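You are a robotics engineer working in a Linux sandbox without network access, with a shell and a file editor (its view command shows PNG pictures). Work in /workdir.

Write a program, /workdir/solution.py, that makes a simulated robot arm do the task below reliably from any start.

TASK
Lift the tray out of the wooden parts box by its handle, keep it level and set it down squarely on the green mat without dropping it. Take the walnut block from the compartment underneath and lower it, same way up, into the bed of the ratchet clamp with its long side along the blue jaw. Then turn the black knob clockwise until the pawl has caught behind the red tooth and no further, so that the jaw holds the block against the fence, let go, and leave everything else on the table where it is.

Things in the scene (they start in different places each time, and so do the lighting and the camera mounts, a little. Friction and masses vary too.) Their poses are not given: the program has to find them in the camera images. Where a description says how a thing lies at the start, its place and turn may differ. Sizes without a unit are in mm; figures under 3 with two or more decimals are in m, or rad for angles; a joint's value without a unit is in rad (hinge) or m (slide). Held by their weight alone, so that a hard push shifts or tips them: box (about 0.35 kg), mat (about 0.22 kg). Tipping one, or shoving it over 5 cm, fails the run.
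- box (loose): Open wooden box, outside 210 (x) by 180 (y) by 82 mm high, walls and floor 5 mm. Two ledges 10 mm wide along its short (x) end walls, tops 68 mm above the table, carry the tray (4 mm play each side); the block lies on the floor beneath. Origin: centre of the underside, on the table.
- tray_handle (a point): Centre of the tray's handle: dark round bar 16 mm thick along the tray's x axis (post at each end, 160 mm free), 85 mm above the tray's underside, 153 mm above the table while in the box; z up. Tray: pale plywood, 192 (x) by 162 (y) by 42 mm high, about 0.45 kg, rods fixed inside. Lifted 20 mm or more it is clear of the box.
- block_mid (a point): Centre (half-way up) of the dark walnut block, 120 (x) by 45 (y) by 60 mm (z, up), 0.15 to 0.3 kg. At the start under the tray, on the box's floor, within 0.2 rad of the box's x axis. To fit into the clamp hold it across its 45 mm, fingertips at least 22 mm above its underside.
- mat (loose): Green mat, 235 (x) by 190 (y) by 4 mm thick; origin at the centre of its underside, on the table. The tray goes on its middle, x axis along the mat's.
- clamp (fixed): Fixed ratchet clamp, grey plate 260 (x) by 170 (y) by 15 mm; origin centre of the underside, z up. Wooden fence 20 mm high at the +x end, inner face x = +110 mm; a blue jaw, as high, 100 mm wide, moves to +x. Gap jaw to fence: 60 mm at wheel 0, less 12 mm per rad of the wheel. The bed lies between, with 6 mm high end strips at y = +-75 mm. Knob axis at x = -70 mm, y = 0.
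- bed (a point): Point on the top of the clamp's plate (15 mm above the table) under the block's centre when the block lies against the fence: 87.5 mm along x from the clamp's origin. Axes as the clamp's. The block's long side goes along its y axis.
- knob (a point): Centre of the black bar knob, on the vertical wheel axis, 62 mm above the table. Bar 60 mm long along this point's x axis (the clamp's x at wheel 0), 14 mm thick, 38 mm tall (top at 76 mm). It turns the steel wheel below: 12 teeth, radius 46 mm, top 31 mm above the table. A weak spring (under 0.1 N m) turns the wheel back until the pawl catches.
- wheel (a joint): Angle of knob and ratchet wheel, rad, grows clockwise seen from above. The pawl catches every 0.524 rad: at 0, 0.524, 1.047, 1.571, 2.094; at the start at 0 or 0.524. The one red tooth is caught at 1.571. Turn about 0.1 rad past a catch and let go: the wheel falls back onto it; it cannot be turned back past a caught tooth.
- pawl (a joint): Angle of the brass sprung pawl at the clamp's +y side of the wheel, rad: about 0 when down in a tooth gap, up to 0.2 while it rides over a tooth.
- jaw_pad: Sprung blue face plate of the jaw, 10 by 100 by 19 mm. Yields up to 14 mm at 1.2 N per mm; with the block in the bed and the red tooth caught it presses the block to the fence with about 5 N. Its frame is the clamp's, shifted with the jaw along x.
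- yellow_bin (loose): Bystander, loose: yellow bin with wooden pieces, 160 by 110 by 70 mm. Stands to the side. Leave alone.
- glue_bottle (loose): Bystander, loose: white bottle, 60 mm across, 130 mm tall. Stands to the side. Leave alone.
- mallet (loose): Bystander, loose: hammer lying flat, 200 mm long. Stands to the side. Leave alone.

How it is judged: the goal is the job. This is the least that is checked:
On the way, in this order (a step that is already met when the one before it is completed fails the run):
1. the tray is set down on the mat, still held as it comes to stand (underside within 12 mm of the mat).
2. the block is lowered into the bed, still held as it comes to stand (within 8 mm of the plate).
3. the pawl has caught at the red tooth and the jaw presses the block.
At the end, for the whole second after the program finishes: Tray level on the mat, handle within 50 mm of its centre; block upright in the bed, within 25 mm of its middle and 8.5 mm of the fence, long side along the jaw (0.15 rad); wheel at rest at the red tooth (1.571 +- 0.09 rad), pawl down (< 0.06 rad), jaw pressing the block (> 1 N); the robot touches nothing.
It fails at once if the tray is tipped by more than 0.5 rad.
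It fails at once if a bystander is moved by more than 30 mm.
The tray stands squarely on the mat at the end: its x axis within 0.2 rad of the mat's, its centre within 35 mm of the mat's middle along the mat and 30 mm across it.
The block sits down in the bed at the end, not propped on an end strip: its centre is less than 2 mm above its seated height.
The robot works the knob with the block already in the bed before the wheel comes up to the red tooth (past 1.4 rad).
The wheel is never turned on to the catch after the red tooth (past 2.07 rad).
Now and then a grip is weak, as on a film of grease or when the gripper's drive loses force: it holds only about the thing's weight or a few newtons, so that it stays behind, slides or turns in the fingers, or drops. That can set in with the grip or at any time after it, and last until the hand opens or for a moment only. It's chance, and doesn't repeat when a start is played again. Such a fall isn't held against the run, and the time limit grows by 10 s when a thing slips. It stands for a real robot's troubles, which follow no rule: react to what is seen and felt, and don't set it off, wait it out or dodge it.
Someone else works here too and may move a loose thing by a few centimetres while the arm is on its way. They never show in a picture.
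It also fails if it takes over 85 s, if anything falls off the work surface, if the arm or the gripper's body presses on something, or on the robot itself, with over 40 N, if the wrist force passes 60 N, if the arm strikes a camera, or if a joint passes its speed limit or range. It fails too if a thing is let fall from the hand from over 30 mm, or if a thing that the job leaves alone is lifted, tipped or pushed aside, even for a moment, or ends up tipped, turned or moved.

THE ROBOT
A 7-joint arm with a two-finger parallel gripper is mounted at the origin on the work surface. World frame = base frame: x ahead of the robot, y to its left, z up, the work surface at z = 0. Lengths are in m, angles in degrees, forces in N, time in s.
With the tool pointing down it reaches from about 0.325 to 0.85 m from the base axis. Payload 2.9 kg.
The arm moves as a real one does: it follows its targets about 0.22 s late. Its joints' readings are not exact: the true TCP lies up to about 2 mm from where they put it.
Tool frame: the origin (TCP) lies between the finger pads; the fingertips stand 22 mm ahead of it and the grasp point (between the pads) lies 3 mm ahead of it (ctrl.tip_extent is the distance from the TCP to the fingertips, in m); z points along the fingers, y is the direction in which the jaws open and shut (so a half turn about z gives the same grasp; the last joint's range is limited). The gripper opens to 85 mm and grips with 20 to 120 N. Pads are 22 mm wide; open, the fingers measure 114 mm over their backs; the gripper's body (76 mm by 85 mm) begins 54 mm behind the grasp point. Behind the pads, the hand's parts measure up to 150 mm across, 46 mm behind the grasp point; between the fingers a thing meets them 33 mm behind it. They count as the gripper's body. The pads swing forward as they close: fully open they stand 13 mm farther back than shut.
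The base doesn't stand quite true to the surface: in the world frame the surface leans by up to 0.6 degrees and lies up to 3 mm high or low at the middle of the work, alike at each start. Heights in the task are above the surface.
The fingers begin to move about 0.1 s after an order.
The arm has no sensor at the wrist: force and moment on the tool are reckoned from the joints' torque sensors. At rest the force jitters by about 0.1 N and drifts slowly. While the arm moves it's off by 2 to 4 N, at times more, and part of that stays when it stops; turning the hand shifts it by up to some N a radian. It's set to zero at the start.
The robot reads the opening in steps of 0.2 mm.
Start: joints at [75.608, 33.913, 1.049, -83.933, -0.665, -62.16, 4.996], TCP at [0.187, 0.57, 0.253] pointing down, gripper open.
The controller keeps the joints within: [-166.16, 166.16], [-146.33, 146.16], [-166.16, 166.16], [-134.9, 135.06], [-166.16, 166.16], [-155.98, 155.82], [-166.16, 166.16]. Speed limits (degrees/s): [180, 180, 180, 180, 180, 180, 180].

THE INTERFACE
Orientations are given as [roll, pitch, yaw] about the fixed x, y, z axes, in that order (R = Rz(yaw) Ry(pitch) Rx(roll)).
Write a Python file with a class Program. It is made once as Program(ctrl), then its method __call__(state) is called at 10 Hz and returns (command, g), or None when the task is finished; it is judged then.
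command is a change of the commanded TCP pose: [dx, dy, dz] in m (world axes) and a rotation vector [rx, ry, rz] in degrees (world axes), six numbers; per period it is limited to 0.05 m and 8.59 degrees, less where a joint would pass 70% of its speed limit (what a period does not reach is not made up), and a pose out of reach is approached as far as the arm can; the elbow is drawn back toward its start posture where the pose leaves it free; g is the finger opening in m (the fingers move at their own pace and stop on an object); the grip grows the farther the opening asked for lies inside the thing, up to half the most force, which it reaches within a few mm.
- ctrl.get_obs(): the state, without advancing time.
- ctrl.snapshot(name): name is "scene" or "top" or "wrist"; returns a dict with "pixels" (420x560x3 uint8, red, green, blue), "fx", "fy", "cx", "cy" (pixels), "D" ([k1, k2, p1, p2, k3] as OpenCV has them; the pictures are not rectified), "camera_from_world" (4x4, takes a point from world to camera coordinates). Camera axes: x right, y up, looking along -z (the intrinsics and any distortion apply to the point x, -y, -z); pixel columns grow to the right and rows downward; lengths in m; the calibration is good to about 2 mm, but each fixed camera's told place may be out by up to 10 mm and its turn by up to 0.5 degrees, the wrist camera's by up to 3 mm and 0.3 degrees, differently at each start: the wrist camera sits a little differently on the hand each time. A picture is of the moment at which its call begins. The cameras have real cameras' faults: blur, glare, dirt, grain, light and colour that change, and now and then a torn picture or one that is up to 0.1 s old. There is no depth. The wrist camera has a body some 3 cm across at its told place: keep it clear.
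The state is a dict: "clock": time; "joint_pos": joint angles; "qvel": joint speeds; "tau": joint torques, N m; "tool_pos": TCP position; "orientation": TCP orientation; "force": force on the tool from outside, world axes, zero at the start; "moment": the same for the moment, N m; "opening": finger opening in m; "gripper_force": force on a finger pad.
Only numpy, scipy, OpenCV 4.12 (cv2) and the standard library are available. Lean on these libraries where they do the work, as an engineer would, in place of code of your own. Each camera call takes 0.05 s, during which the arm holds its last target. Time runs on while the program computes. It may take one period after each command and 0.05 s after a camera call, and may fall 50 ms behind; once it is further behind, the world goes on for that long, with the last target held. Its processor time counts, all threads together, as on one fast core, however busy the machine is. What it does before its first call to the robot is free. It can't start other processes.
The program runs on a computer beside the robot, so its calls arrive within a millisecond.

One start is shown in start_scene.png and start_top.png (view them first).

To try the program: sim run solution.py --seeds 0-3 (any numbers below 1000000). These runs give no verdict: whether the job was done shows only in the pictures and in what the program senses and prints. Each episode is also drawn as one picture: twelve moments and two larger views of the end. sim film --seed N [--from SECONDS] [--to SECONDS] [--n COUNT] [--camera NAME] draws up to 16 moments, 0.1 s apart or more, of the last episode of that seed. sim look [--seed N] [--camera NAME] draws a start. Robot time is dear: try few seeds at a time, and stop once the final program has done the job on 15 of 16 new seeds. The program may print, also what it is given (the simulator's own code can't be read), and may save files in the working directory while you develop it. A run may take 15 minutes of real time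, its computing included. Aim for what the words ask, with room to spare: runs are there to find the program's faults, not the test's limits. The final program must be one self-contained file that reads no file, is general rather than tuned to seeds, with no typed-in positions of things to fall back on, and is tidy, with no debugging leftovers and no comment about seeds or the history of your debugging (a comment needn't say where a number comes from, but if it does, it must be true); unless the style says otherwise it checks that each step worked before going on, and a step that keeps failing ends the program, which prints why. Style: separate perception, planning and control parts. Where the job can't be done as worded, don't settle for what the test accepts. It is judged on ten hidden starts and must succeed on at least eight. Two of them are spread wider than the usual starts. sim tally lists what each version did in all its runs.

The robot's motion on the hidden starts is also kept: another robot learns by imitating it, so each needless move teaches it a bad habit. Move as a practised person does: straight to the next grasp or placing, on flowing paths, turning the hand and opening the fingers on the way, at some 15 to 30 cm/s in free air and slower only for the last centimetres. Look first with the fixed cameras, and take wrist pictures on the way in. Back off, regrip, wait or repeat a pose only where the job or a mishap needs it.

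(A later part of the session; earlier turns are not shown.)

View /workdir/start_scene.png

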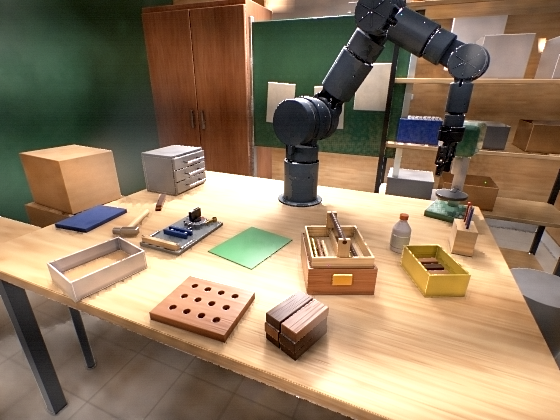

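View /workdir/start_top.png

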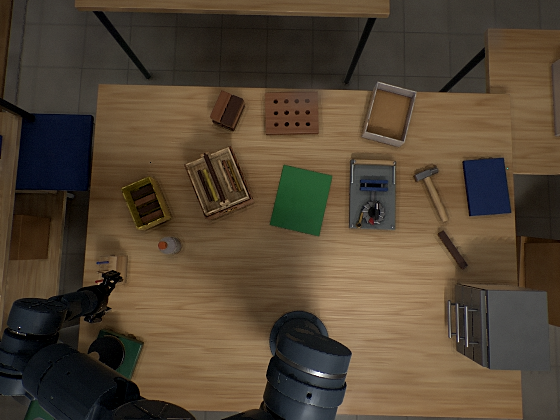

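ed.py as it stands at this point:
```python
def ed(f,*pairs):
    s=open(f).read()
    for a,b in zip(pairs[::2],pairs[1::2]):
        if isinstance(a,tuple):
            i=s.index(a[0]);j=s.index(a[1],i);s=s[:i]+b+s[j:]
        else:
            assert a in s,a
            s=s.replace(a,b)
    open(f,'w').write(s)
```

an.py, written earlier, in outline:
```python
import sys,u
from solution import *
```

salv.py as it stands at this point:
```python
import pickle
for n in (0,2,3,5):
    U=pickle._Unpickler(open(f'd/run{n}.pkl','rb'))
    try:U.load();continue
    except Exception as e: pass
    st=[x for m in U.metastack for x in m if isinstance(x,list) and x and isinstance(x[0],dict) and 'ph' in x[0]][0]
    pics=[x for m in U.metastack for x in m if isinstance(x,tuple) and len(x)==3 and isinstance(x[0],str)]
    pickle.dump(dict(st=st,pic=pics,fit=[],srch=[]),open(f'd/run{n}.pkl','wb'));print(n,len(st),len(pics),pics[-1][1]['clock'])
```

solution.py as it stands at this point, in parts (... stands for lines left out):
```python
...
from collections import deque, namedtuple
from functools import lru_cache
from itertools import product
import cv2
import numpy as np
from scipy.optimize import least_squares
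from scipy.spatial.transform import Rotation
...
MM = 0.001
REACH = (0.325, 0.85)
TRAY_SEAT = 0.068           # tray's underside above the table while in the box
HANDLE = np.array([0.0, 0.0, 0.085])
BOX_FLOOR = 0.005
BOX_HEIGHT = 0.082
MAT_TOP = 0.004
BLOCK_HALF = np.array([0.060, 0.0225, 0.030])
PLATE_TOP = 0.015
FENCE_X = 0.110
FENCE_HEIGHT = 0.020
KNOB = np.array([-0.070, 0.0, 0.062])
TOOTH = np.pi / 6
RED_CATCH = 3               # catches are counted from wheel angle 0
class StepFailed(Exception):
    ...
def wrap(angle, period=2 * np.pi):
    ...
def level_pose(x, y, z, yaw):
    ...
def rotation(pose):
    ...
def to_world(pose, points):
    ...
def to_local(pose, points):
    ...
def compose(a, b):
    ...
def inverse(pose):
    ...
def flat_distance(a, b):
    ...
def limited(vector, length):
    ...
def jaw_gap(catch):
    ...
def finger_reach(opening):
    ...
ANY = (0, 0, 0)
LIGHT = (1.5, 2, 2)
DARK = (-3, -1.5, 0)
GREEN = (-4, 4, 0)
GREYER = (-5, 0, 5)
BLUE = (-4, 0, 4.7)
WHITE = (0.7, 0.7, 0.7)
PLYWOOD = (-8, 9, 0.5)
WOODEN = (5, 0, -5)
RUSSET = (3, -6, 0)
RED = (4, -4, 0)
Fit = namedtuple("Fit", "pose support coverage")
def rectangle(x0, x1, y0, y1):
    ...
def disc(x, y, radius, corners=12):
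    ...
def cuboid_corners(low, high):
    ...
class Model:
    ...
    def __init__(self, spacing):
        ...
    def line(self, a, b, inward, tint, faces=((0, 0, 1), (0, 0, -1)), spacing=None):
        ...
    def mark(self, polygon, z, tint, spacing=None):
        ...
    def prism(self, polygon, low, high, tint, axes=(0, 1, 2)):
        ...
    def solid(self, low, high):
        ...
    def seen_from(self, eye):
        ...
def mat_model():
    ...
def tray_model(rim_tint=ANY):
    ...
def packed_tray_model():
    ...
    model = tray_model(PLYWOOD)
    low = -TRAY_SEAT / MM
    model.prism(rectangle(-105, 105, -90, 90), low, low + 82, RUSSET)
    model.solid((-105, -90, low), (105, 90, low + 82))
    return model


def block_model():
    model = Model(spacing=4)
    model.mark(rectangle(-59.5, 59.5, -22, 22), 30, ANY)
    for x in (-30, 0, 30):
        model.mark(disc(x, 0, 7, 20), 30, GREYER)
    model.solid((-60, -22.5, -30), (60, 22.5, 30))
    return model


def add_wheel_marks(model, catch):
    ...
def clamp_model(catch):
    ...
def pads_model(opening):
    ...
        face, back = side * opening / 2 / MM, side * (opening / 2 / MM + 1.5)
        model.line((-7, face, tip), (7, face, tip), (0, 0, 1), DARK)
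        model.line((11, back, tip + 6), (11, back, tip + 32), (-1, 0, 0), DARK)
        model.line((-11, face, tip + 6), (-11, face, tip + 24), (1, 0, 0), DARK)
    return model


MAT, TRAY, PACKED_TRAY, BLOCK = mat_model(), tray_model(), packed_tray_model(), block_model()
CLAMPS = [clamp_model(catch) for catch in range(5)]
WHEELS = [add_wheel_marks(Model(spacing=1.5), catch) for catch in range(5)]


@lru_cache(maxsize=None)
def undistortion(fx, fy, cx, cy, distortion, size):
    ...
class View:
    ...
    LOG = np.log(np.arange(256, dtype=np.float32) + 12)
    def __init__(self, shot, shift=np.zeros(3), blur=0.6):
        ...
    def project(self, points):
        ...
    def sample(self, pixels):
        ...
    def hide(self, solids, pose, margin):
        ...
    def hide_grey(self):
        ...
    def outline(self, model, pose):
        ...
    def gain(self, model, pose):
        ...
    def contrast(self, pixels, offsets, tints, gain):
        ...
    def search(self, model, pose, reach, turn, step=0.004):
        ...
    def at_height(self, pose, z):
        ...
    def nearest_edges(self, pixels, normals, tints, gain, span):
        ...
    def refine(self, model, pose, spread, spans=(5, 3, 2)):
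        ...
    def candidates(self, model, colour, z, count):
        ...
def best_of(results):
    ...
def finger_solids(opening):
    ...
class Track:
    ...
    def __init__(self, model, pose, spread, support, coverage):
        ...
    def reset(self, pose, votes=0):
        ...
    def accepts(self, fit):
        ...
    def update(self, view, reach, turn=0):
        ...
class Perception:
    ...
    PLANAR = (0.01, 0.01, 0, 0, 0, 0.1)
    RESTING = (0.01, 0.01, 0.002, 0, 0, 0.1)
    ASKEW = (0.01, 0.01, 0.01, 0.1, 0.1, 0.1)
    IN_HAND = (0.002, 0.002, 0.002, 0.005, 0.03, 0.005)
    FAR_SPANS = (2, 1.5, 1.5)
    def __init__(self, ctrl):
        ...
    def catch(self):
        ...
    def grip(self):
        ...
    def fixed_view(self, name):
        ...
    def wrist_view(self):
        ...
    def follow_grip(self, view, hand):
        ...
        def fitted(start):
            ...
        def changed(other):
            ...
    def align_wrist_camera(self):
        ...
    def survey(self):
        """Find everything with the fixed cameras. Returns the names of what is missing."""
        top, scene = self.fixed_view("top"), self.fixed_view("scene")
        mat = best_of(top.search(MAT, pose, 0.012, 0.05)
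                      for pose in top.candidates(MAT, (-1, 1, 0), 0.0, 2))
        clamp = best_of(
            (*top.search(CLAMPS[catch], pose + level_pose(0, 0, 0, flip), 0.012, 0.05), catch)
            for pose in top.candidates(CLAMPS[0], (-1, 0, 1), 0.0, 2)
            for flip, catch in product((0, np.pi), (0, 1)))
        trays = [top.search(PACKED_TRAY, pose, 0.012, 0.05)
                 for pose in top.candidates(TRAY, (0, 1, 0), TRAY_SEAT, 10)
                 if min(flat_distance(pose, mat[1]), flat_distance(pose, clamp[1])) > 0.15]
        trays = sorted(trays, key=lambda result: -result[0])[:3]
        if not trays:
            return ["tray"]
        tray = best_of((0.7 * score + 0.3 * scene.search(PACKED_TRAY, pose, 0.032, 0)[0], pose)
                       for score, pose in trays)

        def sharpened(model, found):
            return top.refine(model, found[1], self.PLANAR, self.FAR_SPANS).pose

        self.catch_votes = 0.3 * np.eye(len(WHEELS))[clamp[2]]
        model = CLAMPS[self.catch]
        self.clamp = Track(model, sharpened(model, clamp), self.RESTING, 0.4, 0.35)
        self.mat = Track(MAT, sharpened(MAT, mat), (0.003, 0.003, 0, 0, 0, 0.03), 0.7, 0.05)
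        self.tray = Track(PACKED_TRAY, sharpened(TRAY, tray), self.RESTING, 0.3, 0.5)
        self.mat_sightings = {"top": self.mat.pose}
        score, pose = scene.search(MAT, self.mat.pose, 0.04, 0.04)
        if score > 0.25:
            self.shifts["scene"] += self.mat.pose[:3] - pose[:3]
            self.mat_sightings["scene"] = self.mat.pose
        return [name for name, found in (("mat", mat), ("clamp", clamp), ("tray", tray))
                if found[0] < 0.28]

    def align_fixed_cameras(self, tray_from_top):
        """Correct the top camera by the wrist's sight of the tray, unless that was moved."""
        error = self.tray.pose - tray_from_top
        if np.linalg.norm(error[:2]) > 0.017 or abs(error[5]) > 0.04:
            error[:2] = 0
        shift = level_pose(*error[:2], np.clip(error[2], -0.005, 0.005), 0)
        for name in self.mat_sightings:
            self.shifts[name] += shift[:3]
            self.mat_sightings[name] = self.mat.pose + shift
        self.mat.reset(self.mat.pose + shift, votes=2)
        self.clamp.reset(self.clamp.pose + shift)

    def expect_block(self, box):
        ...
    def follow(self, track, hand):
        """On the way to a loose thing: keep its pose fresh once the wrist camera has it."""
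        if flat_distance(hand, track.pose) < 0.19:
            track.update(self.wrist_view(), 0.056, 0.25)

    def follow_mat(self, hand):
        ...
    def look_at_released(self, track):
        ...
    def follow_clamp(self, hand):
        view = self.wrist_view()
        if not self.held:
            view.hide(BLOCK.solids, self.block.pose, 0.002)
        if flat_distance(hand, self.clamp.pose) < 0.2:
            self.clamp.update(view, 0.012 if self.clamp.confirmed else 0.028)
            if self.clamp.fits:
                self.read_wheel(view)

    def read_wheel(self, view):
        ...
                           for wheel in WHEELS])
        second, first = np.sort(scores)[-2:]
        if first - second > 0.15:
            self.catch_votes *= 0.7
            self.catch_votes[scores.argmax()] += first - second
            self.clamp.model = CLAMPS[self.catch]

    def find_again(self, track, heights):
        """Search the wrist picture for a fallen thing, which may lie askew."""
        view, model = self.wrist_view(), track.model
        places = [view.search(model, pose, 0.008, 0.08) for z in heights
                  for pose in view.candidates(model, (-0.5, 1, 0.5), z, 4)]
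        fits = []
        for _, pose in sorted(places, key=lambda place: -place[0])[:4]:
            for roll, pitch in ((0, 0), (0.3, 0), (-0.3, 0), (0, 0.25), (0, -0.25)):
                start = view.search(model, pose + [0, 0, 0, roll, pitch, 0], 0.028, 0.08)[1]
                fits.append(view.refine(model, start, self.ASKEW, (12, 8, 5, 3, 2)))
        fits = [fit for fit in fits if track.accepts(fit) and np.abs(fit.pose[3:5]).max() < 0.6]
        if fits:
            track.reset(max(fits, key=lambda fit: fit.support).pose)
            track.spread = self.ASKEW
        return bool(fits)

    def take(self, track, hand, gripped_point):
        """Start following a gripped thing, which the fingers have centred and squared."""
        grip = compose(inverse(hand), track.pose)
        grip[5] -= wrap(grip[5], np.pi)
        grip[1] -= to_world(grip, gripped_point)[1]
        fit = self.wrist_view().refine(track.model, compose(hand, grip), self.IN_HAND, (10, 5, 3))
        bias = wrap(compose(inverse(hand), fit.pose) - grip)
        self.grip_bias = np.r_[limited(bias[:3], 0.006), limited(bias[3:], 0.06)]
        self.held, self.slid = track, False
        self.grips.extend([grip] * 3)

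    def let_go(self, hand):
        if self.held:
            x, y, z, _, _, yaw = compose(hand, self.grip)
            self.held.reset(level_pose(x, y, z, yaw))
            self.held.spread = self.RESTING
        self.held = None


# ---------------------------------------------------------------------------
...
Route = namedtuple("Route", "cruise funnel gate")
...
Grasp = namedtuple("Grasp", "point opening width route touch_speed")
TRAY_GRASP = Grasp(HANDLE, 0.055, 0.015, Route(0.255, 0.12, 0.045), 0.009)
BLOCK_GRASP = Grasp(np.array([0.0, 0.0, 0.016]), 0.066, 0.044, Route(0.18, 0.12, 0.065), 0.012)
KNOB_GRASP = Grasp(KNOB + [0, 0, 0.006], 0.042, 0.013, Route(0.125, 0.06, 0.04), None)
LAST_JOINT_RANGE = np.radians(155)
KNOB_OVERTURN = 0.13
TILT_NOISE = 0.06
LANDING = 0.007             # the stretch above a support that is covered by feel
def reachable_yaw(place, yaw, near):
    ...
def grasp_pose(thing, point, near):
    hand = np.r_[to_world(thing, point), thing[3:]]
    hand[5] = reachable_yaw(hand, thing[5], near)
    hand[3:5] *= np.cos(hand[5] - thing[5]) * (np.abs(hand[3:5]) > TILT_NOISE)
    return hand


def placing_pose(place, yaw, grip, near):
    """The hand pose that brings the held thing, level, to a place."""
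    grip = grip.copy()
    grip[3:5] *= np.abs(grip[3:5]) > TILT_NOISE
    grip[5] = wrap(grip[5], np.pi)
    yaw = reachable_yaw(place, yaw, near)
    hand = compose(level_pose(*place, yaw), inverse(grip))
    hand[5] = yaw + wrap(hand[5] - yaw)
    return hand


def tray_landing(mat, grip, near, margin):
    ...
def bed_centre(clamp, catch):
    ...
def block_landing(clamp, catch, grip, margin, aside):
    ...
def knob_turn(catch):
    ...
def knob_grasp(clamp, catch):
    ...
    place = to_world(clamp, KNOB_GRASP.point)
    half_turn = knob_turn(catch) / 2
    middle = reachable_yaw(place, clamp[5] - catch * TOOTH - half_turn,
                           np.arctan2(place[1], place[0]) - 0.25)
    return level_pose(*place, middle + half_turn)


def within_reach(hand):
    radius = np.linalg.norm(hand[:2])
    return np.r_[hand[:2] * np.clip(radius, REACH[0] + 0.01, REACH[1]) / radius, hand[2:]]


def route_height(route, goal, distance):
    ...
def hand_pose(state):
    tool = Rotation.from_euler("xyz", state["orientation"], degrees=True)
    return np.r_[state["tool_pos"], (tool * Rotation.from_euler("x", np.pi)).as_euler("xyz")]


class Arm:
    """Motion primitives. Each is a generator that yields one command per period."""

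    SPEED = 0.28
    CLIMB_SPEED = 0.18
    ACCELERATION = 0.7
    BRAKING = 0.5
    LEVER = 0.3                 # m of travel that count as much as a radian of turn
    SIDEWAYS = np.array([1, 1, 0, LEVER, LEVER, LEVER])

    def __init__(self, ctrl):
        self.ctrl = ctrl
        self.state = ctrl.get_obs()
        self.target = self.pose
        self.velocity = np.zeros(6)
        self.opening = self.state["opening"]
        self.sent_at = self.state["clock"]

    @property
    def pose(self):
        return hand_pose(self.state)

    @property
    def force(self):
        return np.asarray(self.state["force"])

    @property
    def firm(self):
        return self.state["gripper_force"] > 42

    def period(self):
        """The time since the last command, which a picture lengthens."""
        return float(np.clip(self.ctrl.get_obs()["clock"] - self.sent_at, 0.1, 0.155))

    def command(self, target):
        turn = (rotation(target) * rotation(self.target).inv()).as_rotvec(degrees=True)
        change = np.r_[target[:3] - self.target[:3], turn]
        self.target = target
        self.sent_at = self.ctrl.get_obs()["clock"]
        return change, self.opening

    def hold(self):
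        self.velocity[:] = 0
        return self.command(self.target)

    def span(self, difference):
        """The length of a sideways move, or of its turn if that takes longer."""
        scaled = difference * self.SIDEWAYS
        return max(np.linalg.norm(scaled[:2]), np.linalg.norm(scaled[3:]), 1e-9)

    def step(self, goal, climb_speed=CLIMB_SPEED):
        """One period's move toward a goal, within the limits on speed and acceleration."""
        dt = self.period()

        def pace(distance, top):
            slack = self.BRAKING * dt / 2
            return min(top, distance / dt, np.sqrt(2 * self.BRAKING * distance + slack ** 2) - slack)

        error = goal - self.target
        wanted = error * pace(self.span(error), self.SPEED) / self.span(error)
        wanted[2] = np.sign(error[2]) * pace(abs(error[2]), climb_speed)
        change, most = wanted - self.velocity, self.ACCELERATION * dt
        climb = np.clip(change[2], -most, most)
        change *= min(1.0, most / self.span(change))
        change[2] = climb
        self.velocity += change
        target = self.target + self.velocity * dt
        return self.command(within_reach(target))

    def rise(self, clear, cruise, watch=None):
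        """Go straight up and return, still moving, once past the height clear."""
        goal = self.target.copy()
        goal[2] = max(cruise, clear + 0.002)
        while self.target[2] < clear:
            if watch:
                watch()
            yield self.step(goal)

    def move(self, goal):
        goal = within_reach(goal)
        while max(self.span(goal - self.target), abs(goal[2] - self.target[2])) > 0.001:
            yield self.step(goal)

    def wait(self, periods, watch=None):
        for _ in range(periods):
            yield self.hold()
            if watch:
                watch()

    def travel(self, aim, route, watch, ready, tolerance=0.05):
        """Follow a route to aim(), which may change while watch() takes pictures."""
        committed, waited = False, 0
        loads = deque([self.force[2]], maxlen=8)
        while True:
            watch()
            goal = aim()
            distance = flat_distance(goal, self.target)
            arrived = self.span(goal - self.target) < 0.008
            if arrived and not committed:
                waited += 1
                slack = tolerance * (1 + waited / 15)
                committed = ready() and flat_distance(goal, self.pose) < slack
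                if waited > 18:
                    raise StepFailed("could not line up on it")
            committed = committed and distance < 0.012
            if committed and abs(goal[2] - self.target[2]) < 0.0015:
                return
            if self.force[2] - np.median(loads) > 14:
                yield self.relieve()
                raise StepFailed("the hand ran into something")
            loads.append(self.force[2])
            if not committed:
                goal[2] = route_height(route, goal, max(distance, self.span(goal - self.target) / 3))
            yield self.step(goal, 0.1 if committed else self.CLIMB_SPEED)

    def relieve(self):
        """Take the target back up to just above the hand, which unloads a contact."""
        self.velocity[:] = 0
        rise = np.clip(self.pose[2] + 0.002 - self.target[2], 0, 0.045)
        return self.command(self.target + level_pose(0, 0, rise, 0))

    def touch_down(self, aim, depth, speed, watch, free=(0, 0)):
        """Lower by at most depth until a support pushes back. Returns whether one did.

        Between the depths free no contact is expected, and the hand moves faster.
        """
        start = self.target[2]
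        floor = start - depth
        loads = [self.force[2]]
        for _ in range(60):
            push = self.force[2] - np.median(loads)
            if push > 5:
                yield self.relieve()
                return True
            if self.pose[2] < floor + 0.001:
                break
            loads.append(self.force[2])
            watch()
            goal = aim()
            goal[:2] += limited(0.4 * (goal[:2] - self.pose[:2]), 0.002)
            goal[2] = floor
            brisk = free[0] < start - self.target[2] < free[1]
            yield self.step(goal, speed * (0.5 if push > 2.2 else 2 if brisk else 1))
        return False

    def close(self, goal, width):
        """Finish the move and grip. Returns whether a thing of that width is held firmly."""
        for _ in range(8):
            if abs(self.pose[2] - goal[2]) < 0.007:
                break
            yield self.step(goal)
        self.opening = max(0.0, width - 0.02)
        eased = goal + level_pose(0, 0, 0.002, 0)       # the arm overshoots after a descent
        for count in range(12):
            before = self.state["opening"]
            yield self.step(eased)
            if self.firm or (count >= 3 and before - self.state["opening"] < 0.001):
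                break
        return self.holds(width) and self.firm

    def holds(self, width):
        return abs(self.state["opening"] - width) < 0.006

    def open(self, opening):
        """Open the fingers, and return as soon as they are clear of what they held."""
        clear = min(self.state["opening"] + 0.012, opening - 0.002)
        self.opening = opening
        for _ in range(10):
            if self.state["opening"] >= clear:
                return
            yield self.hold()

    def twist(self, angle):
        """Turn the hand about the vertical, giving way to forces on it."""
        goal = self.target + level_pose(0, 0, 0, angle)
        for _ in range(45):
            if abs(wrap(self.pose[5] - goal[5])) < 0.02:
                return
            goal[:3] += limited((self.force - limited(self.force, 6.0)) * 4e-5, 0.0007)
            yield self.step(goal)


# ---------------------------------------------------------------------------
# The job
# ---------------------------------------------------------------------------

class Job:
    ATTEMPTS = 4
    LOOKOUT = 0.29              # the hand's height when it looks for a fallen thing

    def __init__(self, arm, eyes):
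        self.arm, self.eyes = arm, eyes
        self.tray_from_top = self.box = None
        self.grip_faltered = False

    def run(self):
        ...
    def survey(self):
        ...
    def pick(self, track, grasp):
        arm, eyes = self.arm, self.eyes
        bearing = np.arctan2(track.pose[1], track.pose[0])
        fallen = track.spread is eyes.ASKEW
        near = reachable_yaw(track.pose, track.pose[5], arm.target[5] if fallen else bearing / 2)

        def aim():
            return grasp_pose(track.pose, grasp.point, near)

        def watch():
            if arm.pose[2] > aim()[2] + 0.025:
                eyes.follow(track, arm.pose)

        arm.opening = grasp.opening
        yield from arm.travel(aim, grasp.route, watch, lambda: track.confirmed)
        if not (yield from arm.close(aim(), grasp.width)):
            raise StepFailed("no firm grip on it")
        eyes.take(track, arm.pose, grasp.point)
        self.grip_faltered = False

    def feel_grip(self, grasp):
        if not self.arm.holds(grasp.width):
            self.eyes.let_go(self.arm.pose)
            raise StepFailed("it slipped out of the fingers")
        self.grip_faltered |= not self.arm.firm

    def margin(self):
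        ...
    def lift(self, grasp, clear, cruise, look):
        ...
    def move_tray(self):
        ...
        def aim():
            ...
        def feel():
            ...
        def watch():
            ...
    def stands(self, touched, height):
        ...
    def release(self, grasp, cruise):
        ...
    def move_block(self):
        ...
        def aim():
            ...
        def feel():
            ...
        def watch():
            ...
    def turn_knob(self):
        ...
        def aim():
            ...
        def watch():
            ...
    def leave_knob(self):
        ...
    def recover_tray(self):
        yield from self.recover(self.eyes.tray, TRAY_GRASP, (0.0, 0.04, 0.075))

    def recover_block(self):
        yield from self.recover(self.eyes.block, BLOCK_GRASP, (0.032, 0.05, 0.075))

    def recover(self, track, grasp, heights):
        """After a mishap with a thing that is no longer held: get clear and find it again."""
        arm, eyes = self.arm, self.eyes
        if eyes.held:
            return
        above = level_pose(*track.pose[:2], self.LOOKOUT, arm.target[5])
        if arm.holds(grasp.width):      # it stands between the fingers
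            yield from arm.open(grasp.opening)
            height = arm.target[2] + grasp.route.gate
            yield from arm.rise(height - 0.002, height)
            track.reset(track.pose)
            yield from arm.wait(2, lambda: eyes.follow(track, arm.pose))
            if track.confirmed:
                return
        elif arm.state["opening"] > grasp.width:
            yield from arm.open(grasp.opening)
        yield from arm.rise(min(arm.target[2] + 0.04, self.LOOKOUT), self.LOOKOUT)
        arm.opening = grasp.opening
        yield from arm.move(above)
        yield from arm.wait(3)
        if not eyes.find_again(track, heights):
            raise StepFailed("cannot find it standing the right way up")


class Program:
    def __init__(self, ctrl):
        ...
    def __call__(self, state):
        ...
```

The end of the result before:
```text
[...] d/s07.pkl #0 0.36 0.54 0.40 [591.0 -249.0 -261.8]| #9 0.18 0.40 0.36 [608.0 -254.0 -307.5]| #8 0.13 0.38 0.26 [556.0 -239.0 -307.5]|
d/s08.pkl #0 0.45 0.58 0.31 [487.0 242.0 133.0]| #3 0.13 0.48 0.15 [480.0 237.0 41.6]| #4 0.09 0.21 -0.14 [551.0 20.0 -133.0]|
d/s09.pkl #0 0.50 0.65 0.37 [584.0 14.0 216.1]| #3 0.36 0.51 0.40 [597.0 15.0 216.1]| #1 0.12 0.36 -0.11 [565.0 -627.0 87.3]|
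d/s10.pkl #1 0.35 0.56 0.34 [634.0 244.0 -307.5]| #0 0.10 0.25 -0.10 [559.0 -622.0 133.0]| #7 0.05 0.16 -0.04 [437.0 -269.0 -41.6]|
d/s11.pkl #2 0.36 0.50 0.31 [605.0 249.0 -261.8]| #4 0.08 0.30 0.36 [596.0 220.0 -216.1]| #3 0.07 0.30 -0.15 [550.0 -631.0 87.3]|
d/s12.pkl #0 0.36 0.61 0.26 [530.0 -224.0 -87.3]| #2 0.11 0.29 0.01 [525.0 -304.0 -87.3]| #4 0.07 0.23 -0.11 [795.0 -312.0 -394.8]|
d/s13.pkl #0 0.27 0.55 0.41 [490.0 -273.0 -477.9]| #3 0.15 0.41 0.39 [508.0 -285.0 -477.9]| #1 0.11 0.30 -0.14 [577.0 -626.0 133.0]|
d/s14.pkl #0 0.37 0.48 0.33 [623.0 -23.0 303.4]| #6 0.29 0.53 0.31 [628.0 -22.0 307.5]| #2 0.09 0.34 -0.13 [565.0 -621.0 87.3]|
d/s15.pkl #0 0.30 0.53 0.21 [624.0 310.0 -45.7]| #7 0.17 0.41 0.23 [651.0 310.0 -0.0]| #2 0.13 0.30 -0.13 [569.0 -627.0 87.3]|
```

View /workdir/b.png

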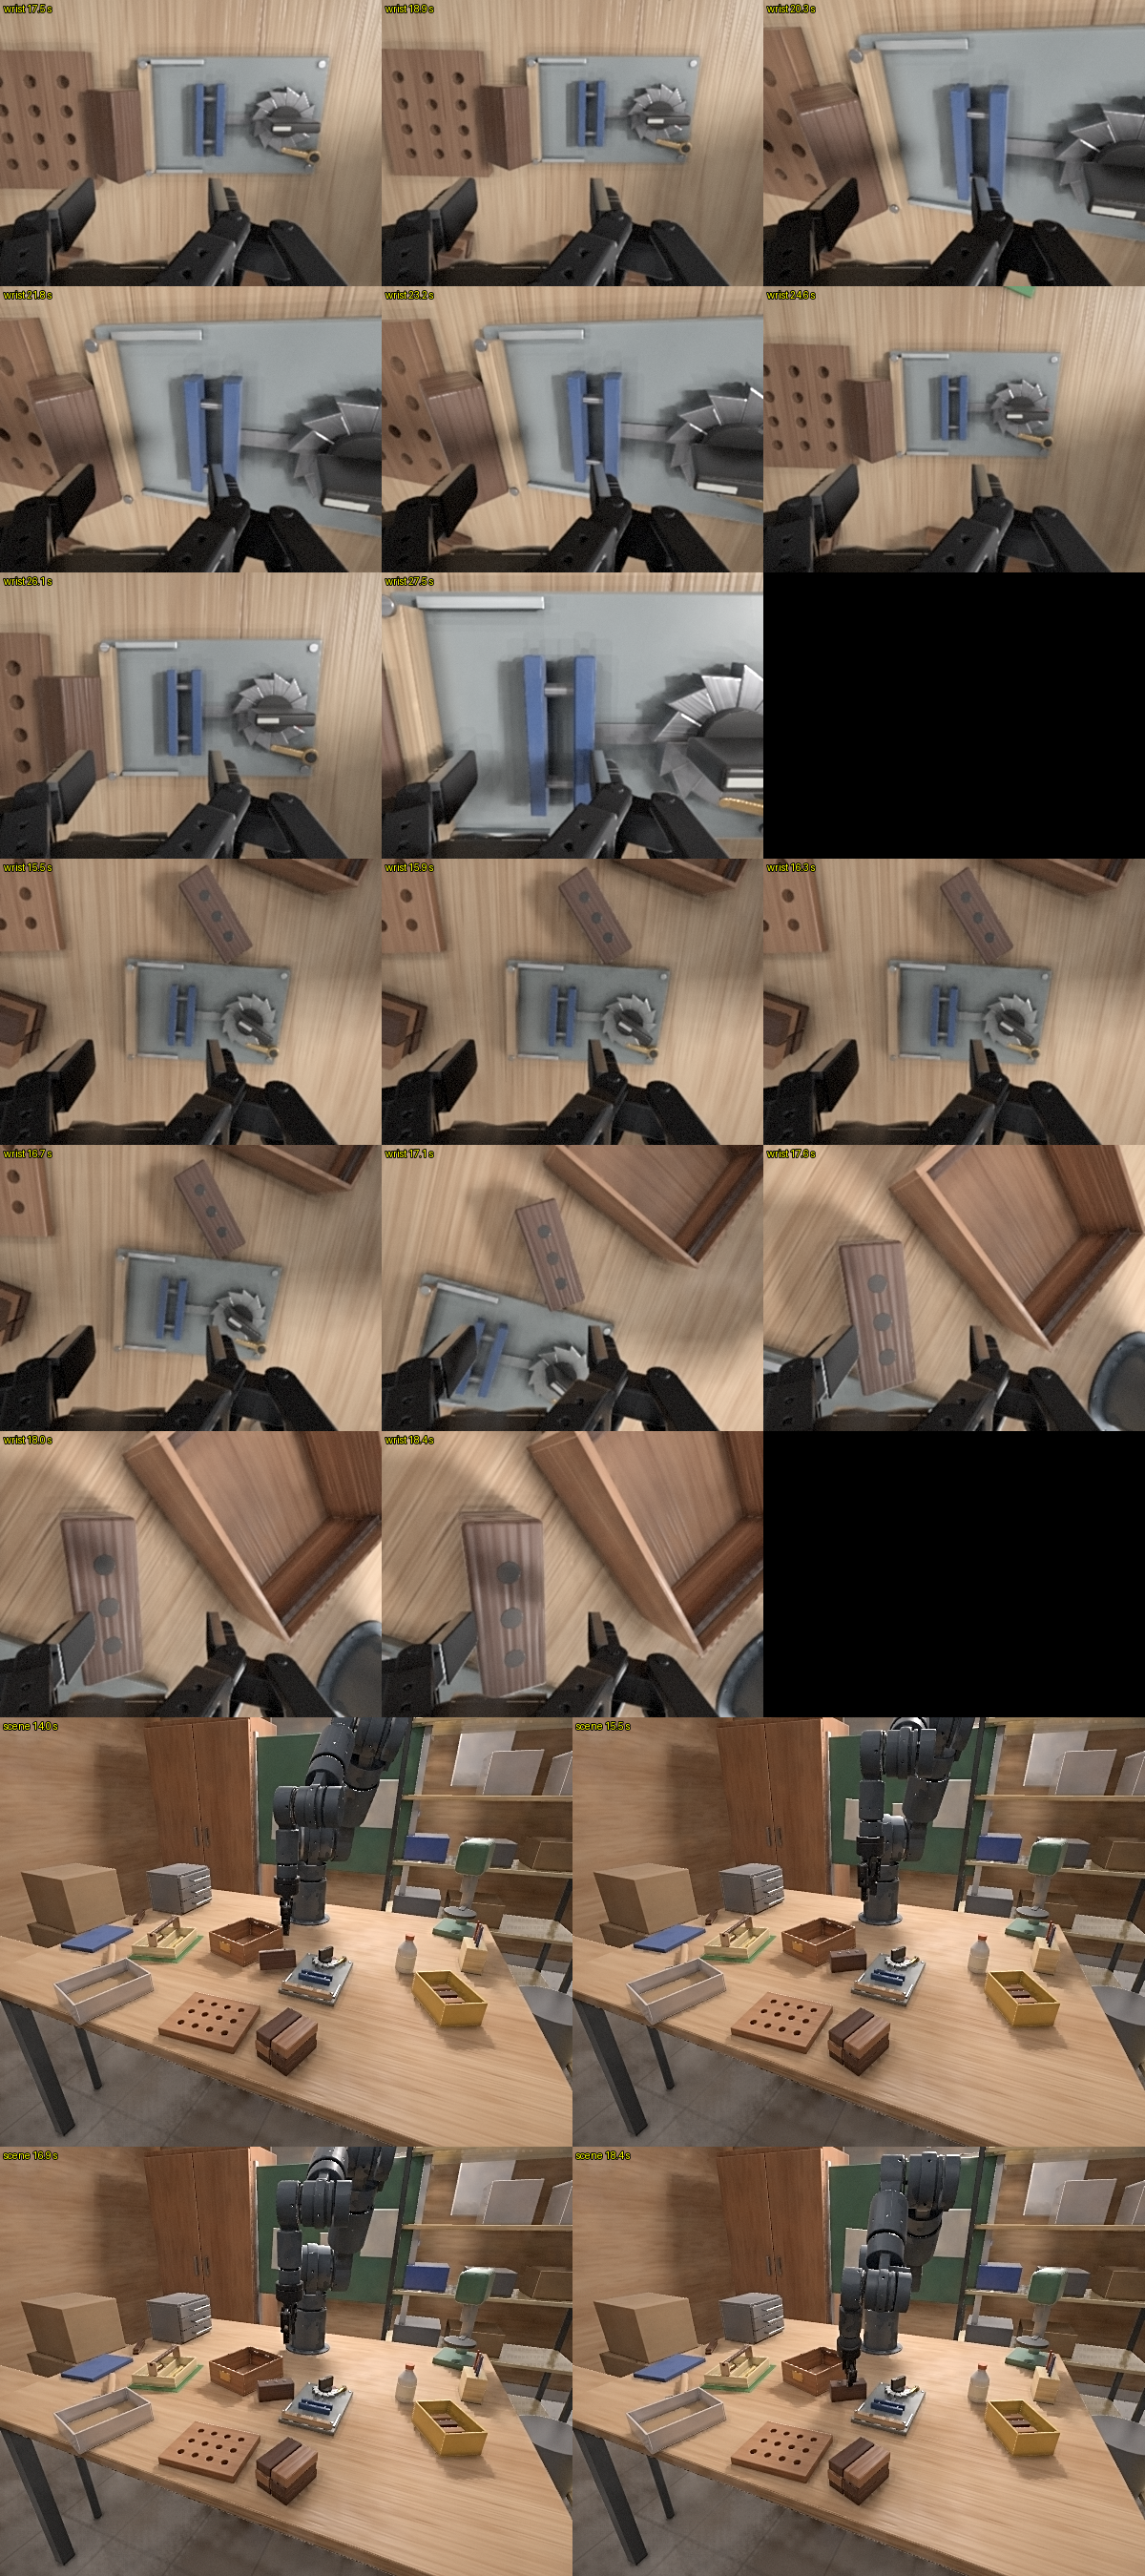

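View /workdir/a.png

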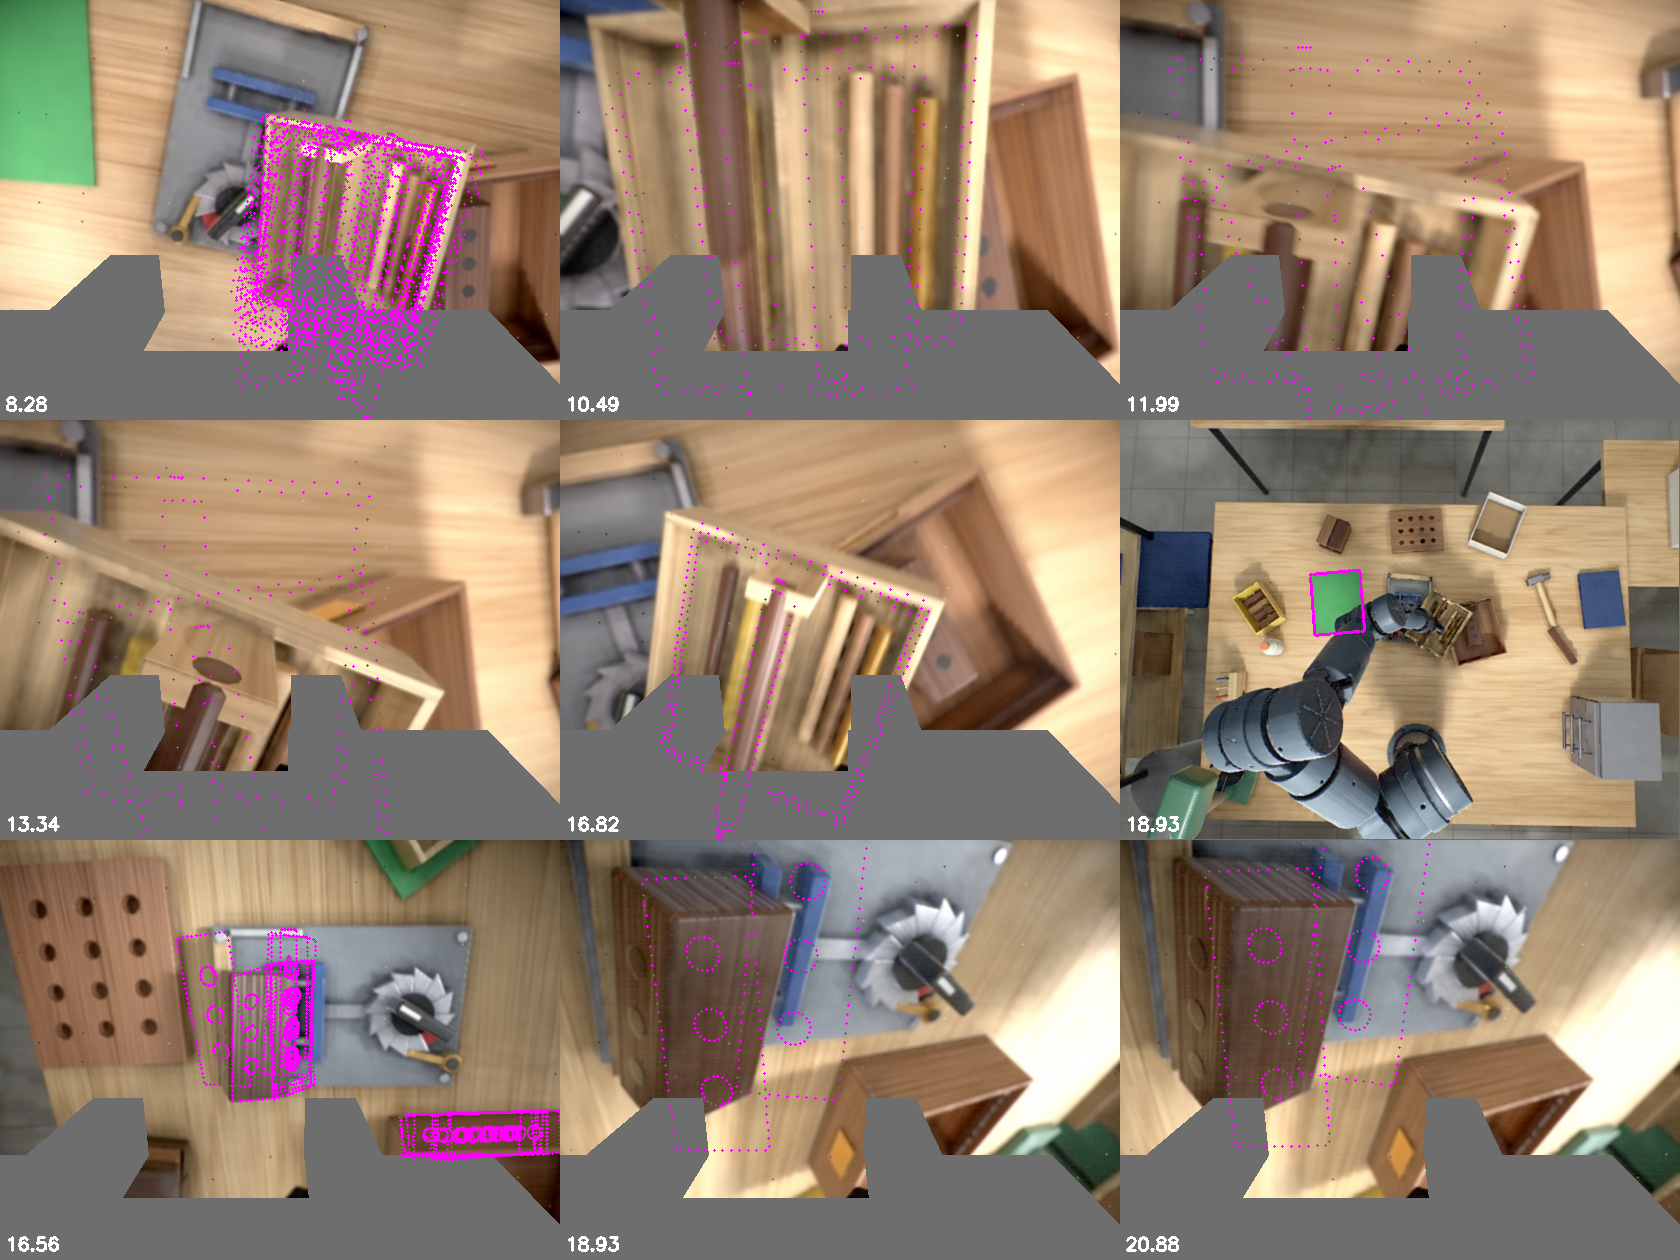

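```bash
cd /workdir; python3 - <<'E'
from ed import ed
ed('p1.py',('def block_model','    model.solid((-60'),'''def dots_model():
    """The three grey dots that mark the block's top."""
    model = Model(spacing=4)
    for x in (-30, 0, 30):
        model.mark(disc(x, 0, 7, 20), 30, GREYER)
    return model


def block_model():
    model = dots_model()
    model.mark(rectangle(-59.5, 59.5, -22, 22), 30, ANY)
''',"MAT, TRAY, PACKED_TRAY, BLOCK = mat_model(), tray_model(), packed_tray_model(), block_model()","MAT, TRAY, PACKED_TRAY = mat_model(), tray_model(), packed_tray_model()\nBLOCK, DOTS = block_model(), dots_model()")
ed('p2.py',('    def find_again','    def take'),'''    def find_again(self, track, heights):
        """Search the wrist picture for a fallen thing, which may lie askew.

        The scene camera, looking from the side, helps to settle its height.
        """
        view, scene, model = self.wrist_view(), self.fixed_view("scene"), track.model
        places = [view.search(model, pose, 0.008, 0.08) for z in heights[::2]
                  for pose in view.candidates(model, (-0.5, 1, 0.5), z, 3)]
        places.sort(key=lambda place: -place[0])
        others = [pose for _, pose in places if flat_distance(pose, places[0][1]) > 0.04]
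        tilts = ((0, 0), (0.3, 0), (-0.3, 0), (0, 0.25), (0, -0.25))
        options = []
        for place, z, tilt in product([places[0][1], *others[:1]], heights, tilts):
            score, start = view.search(model, view.at_height(place, z) + [0, 0, 0, *tilt, 0],
                                       0.03, 0.08, 0.005)
            if score < 0.6 * places[0][0]:
                continue
            spread = self.ASKEW if any(tilt) else self.UPRIGHT
            fit = view.refine(model, start, spread, (10, 6, 3, 2))
            if fit.support < 0.45 or fit.coverage < 0.5 or np.abs(fit.pose[3:5]).max() > 0.6:
                continue
            if model is BLOCK and view.search(DOTS, fit.pose, 0, 0, 0.003)[0] < 0.4:
                continue
            merit = fit.support + 0.4 * scene.search(model, fit.pose, 0.012, 0)[0]
            options.append((merit - 0.07 * any(tilt), fit.pose, spread))
        if options:
            _, pose, track.spread = best_of(options)
            track.reset(pose, votes=1)
        return bool(options)

''',"    ASKEW = ","    UPRIGHT = (0.01, 0.01, 0.01, 0, 0, 0.1)\n    ASKEW = ",
"            track.update(self.wrist_view(), 0.056, 0.25)","            reach, turn = (0.016, 0) if track.spread is self.ASKEW else (0.056, 0.25)\n            track.update(self.wrist_view(), reach, turn)",
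"0.012 if self.clamp.confirmed else 0.028","0.012 if self.clamp.confirmed else 0.04",
('        return [name for','    def align_fixed'),'''        scores = (("mat", mat[0], 0.25), ("clamp", clamp[0], 0.25), ("tray", tray[0], 0.15))
        return [name for name, score, least in scores if score < least]

''')
ed('p3.py',"track.spread is eyes.ASKEW","track.spread is not eyes.RESTING",
"            return grasp_pose(track.pose, grasp.point, near)\n","            goal = grasp_pose(track.pose, grasp.point, near)\n            return on_approach(goal, np.clip(arm.target[2] - goal[2] - 0.01, 0, grasp.route.gate))\n",
"def placing_pose",'''def on_approach(goal, height):
    """Shift a tilted hand's goal so that from this height it closes in along its fingers."""
    axis = rotation(goal).apply([0, 0, 1])
    return goal + level_pose(*(axis[:2] / axis[2] * height), 0, 0)


def placing_pose''',
'''        if not self.arm.holds(grasp.width):
            self.eyes.let_go(self.arm.pose)
            raise StepFailed("it slipped out of the fingers")
        self.grip_faltered |= not self.arm.firm
''','''        arm = self.arm
        if not arm.holds(grasp.width):
            self.eyes.let_go(self.last_felt_at)
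            raise StepFailed("it slipped out of the fingers")
        if arm.state["gripper_force"] > 1:
            self.last_felt_at = arm.pose
        self.grip_faltered |= not arm.firm
''',"        eyes.take(track, arm.pose, grasp.point)\n","        eyes.take(track, arm.pose, grasp.point)\n        self.last_felt_at = arm.pose\n",
"self.tray_from_top = self.box = None","self.tray_from_top = self.box = self.last_felt_at = None",
"(0.0, 0.04, 0.075)","np.linspace(0.0, 0.08, 5)","(0.032, 0.05, 0.075)","np.linspace(0.028, 0.088, 5)",
"        above = level_pose(*track.pose[:2], self.LOOKOUT, arm.target[5])\n","        above = lookout_pose(track.pose, arm.target[5])\n",
"    LOOKOUT = 0.29              # the hand's height when it looks for a fallen thing\n","",
"min(arm.target[2] + 0.04, self.LOOKOUT), self.LOOKOUT)","min(arm.target[2] + 0.04, above[2]), above[2])",
"def within_reach",'''def lookout_pose(place, yaw):
    """A hand pose from which the wrist camera overlooks a place, clear of the fingers."""
    return level_pose(place[0] - 0.04 * np.cos(yaw), place[1] - 0.04 * np.sin(yaw), 0.3, yaw)


def within_reach''')
E
cat p1.py p2.py p3.py > solution.py; cat > t5.py <<'E'
from an import *
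import time
O=[]
for n,k in((3,'tray'),(18,'tray'),(14,'block'),(16,'block'),(20,'block')):
  L=u.load(f'd/run{n}.pkl');cnt=np.bincount([f[0] for f in L['fit']])
  for i in np.flatnonzero(cnt>=15)[:2 if n==3 else 1]:
    c,o,s=L['pic'][i];sc=[p for p in L['pic'][i:] if p[0]=='scene'][0]
    class C: get_obs=staticmethod(lambda:o);snapshot=staticmethod(lambda k:s if k=='wrist' else sc[2])
    e=Perception(C);tr=Track(M[k],np.zeros(6),e.RESTING,.4,.5);t=time.process_time()
    ok=e.find_again(tr,np.linspace(0,.08,5) if k=='tray' else np.linspace(.028,.088,5));print(n,ok,mm(tr.pose),time.process_time()-t)
    v=View(s);im=np.nan_to_num(np.exp(v.image)-12).clip(0,255)[...,::-1].astype('u1').copy()
    if ok:
      for q in v.project(to_world(tr.pose,v.outline(M[k],tr.pose)[0])): cv2.circle(im,tuple(np.rint(q).astype(int).tolist()),1,(255,0,255),-1)
    O.append(im)
cv2.imwrite('a.png',u.grid(O,3))
E
OMP_NUM_THREADS=1 python3 t5.py
```

View /workdir/a.png

```text
3 True [457.2 -72.7 7.8 -343 -105 104] 1.026170534
3 True [485.5 -51.2 84.4 -27 -245 -545] 1.076885793
18 True [426.1 24.7 5.8 0 0 -179] 0.7666300649999997
14 True [624.2 -199.9 56.1 0 0 -1549] 0.9541367509999996
16 True [580.9 305.5 0.9 -424 -243 -1412] 0.9210628630000004
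20 False [0.0 0.0 0.0 0 0 0] 0.8297118279999998
```

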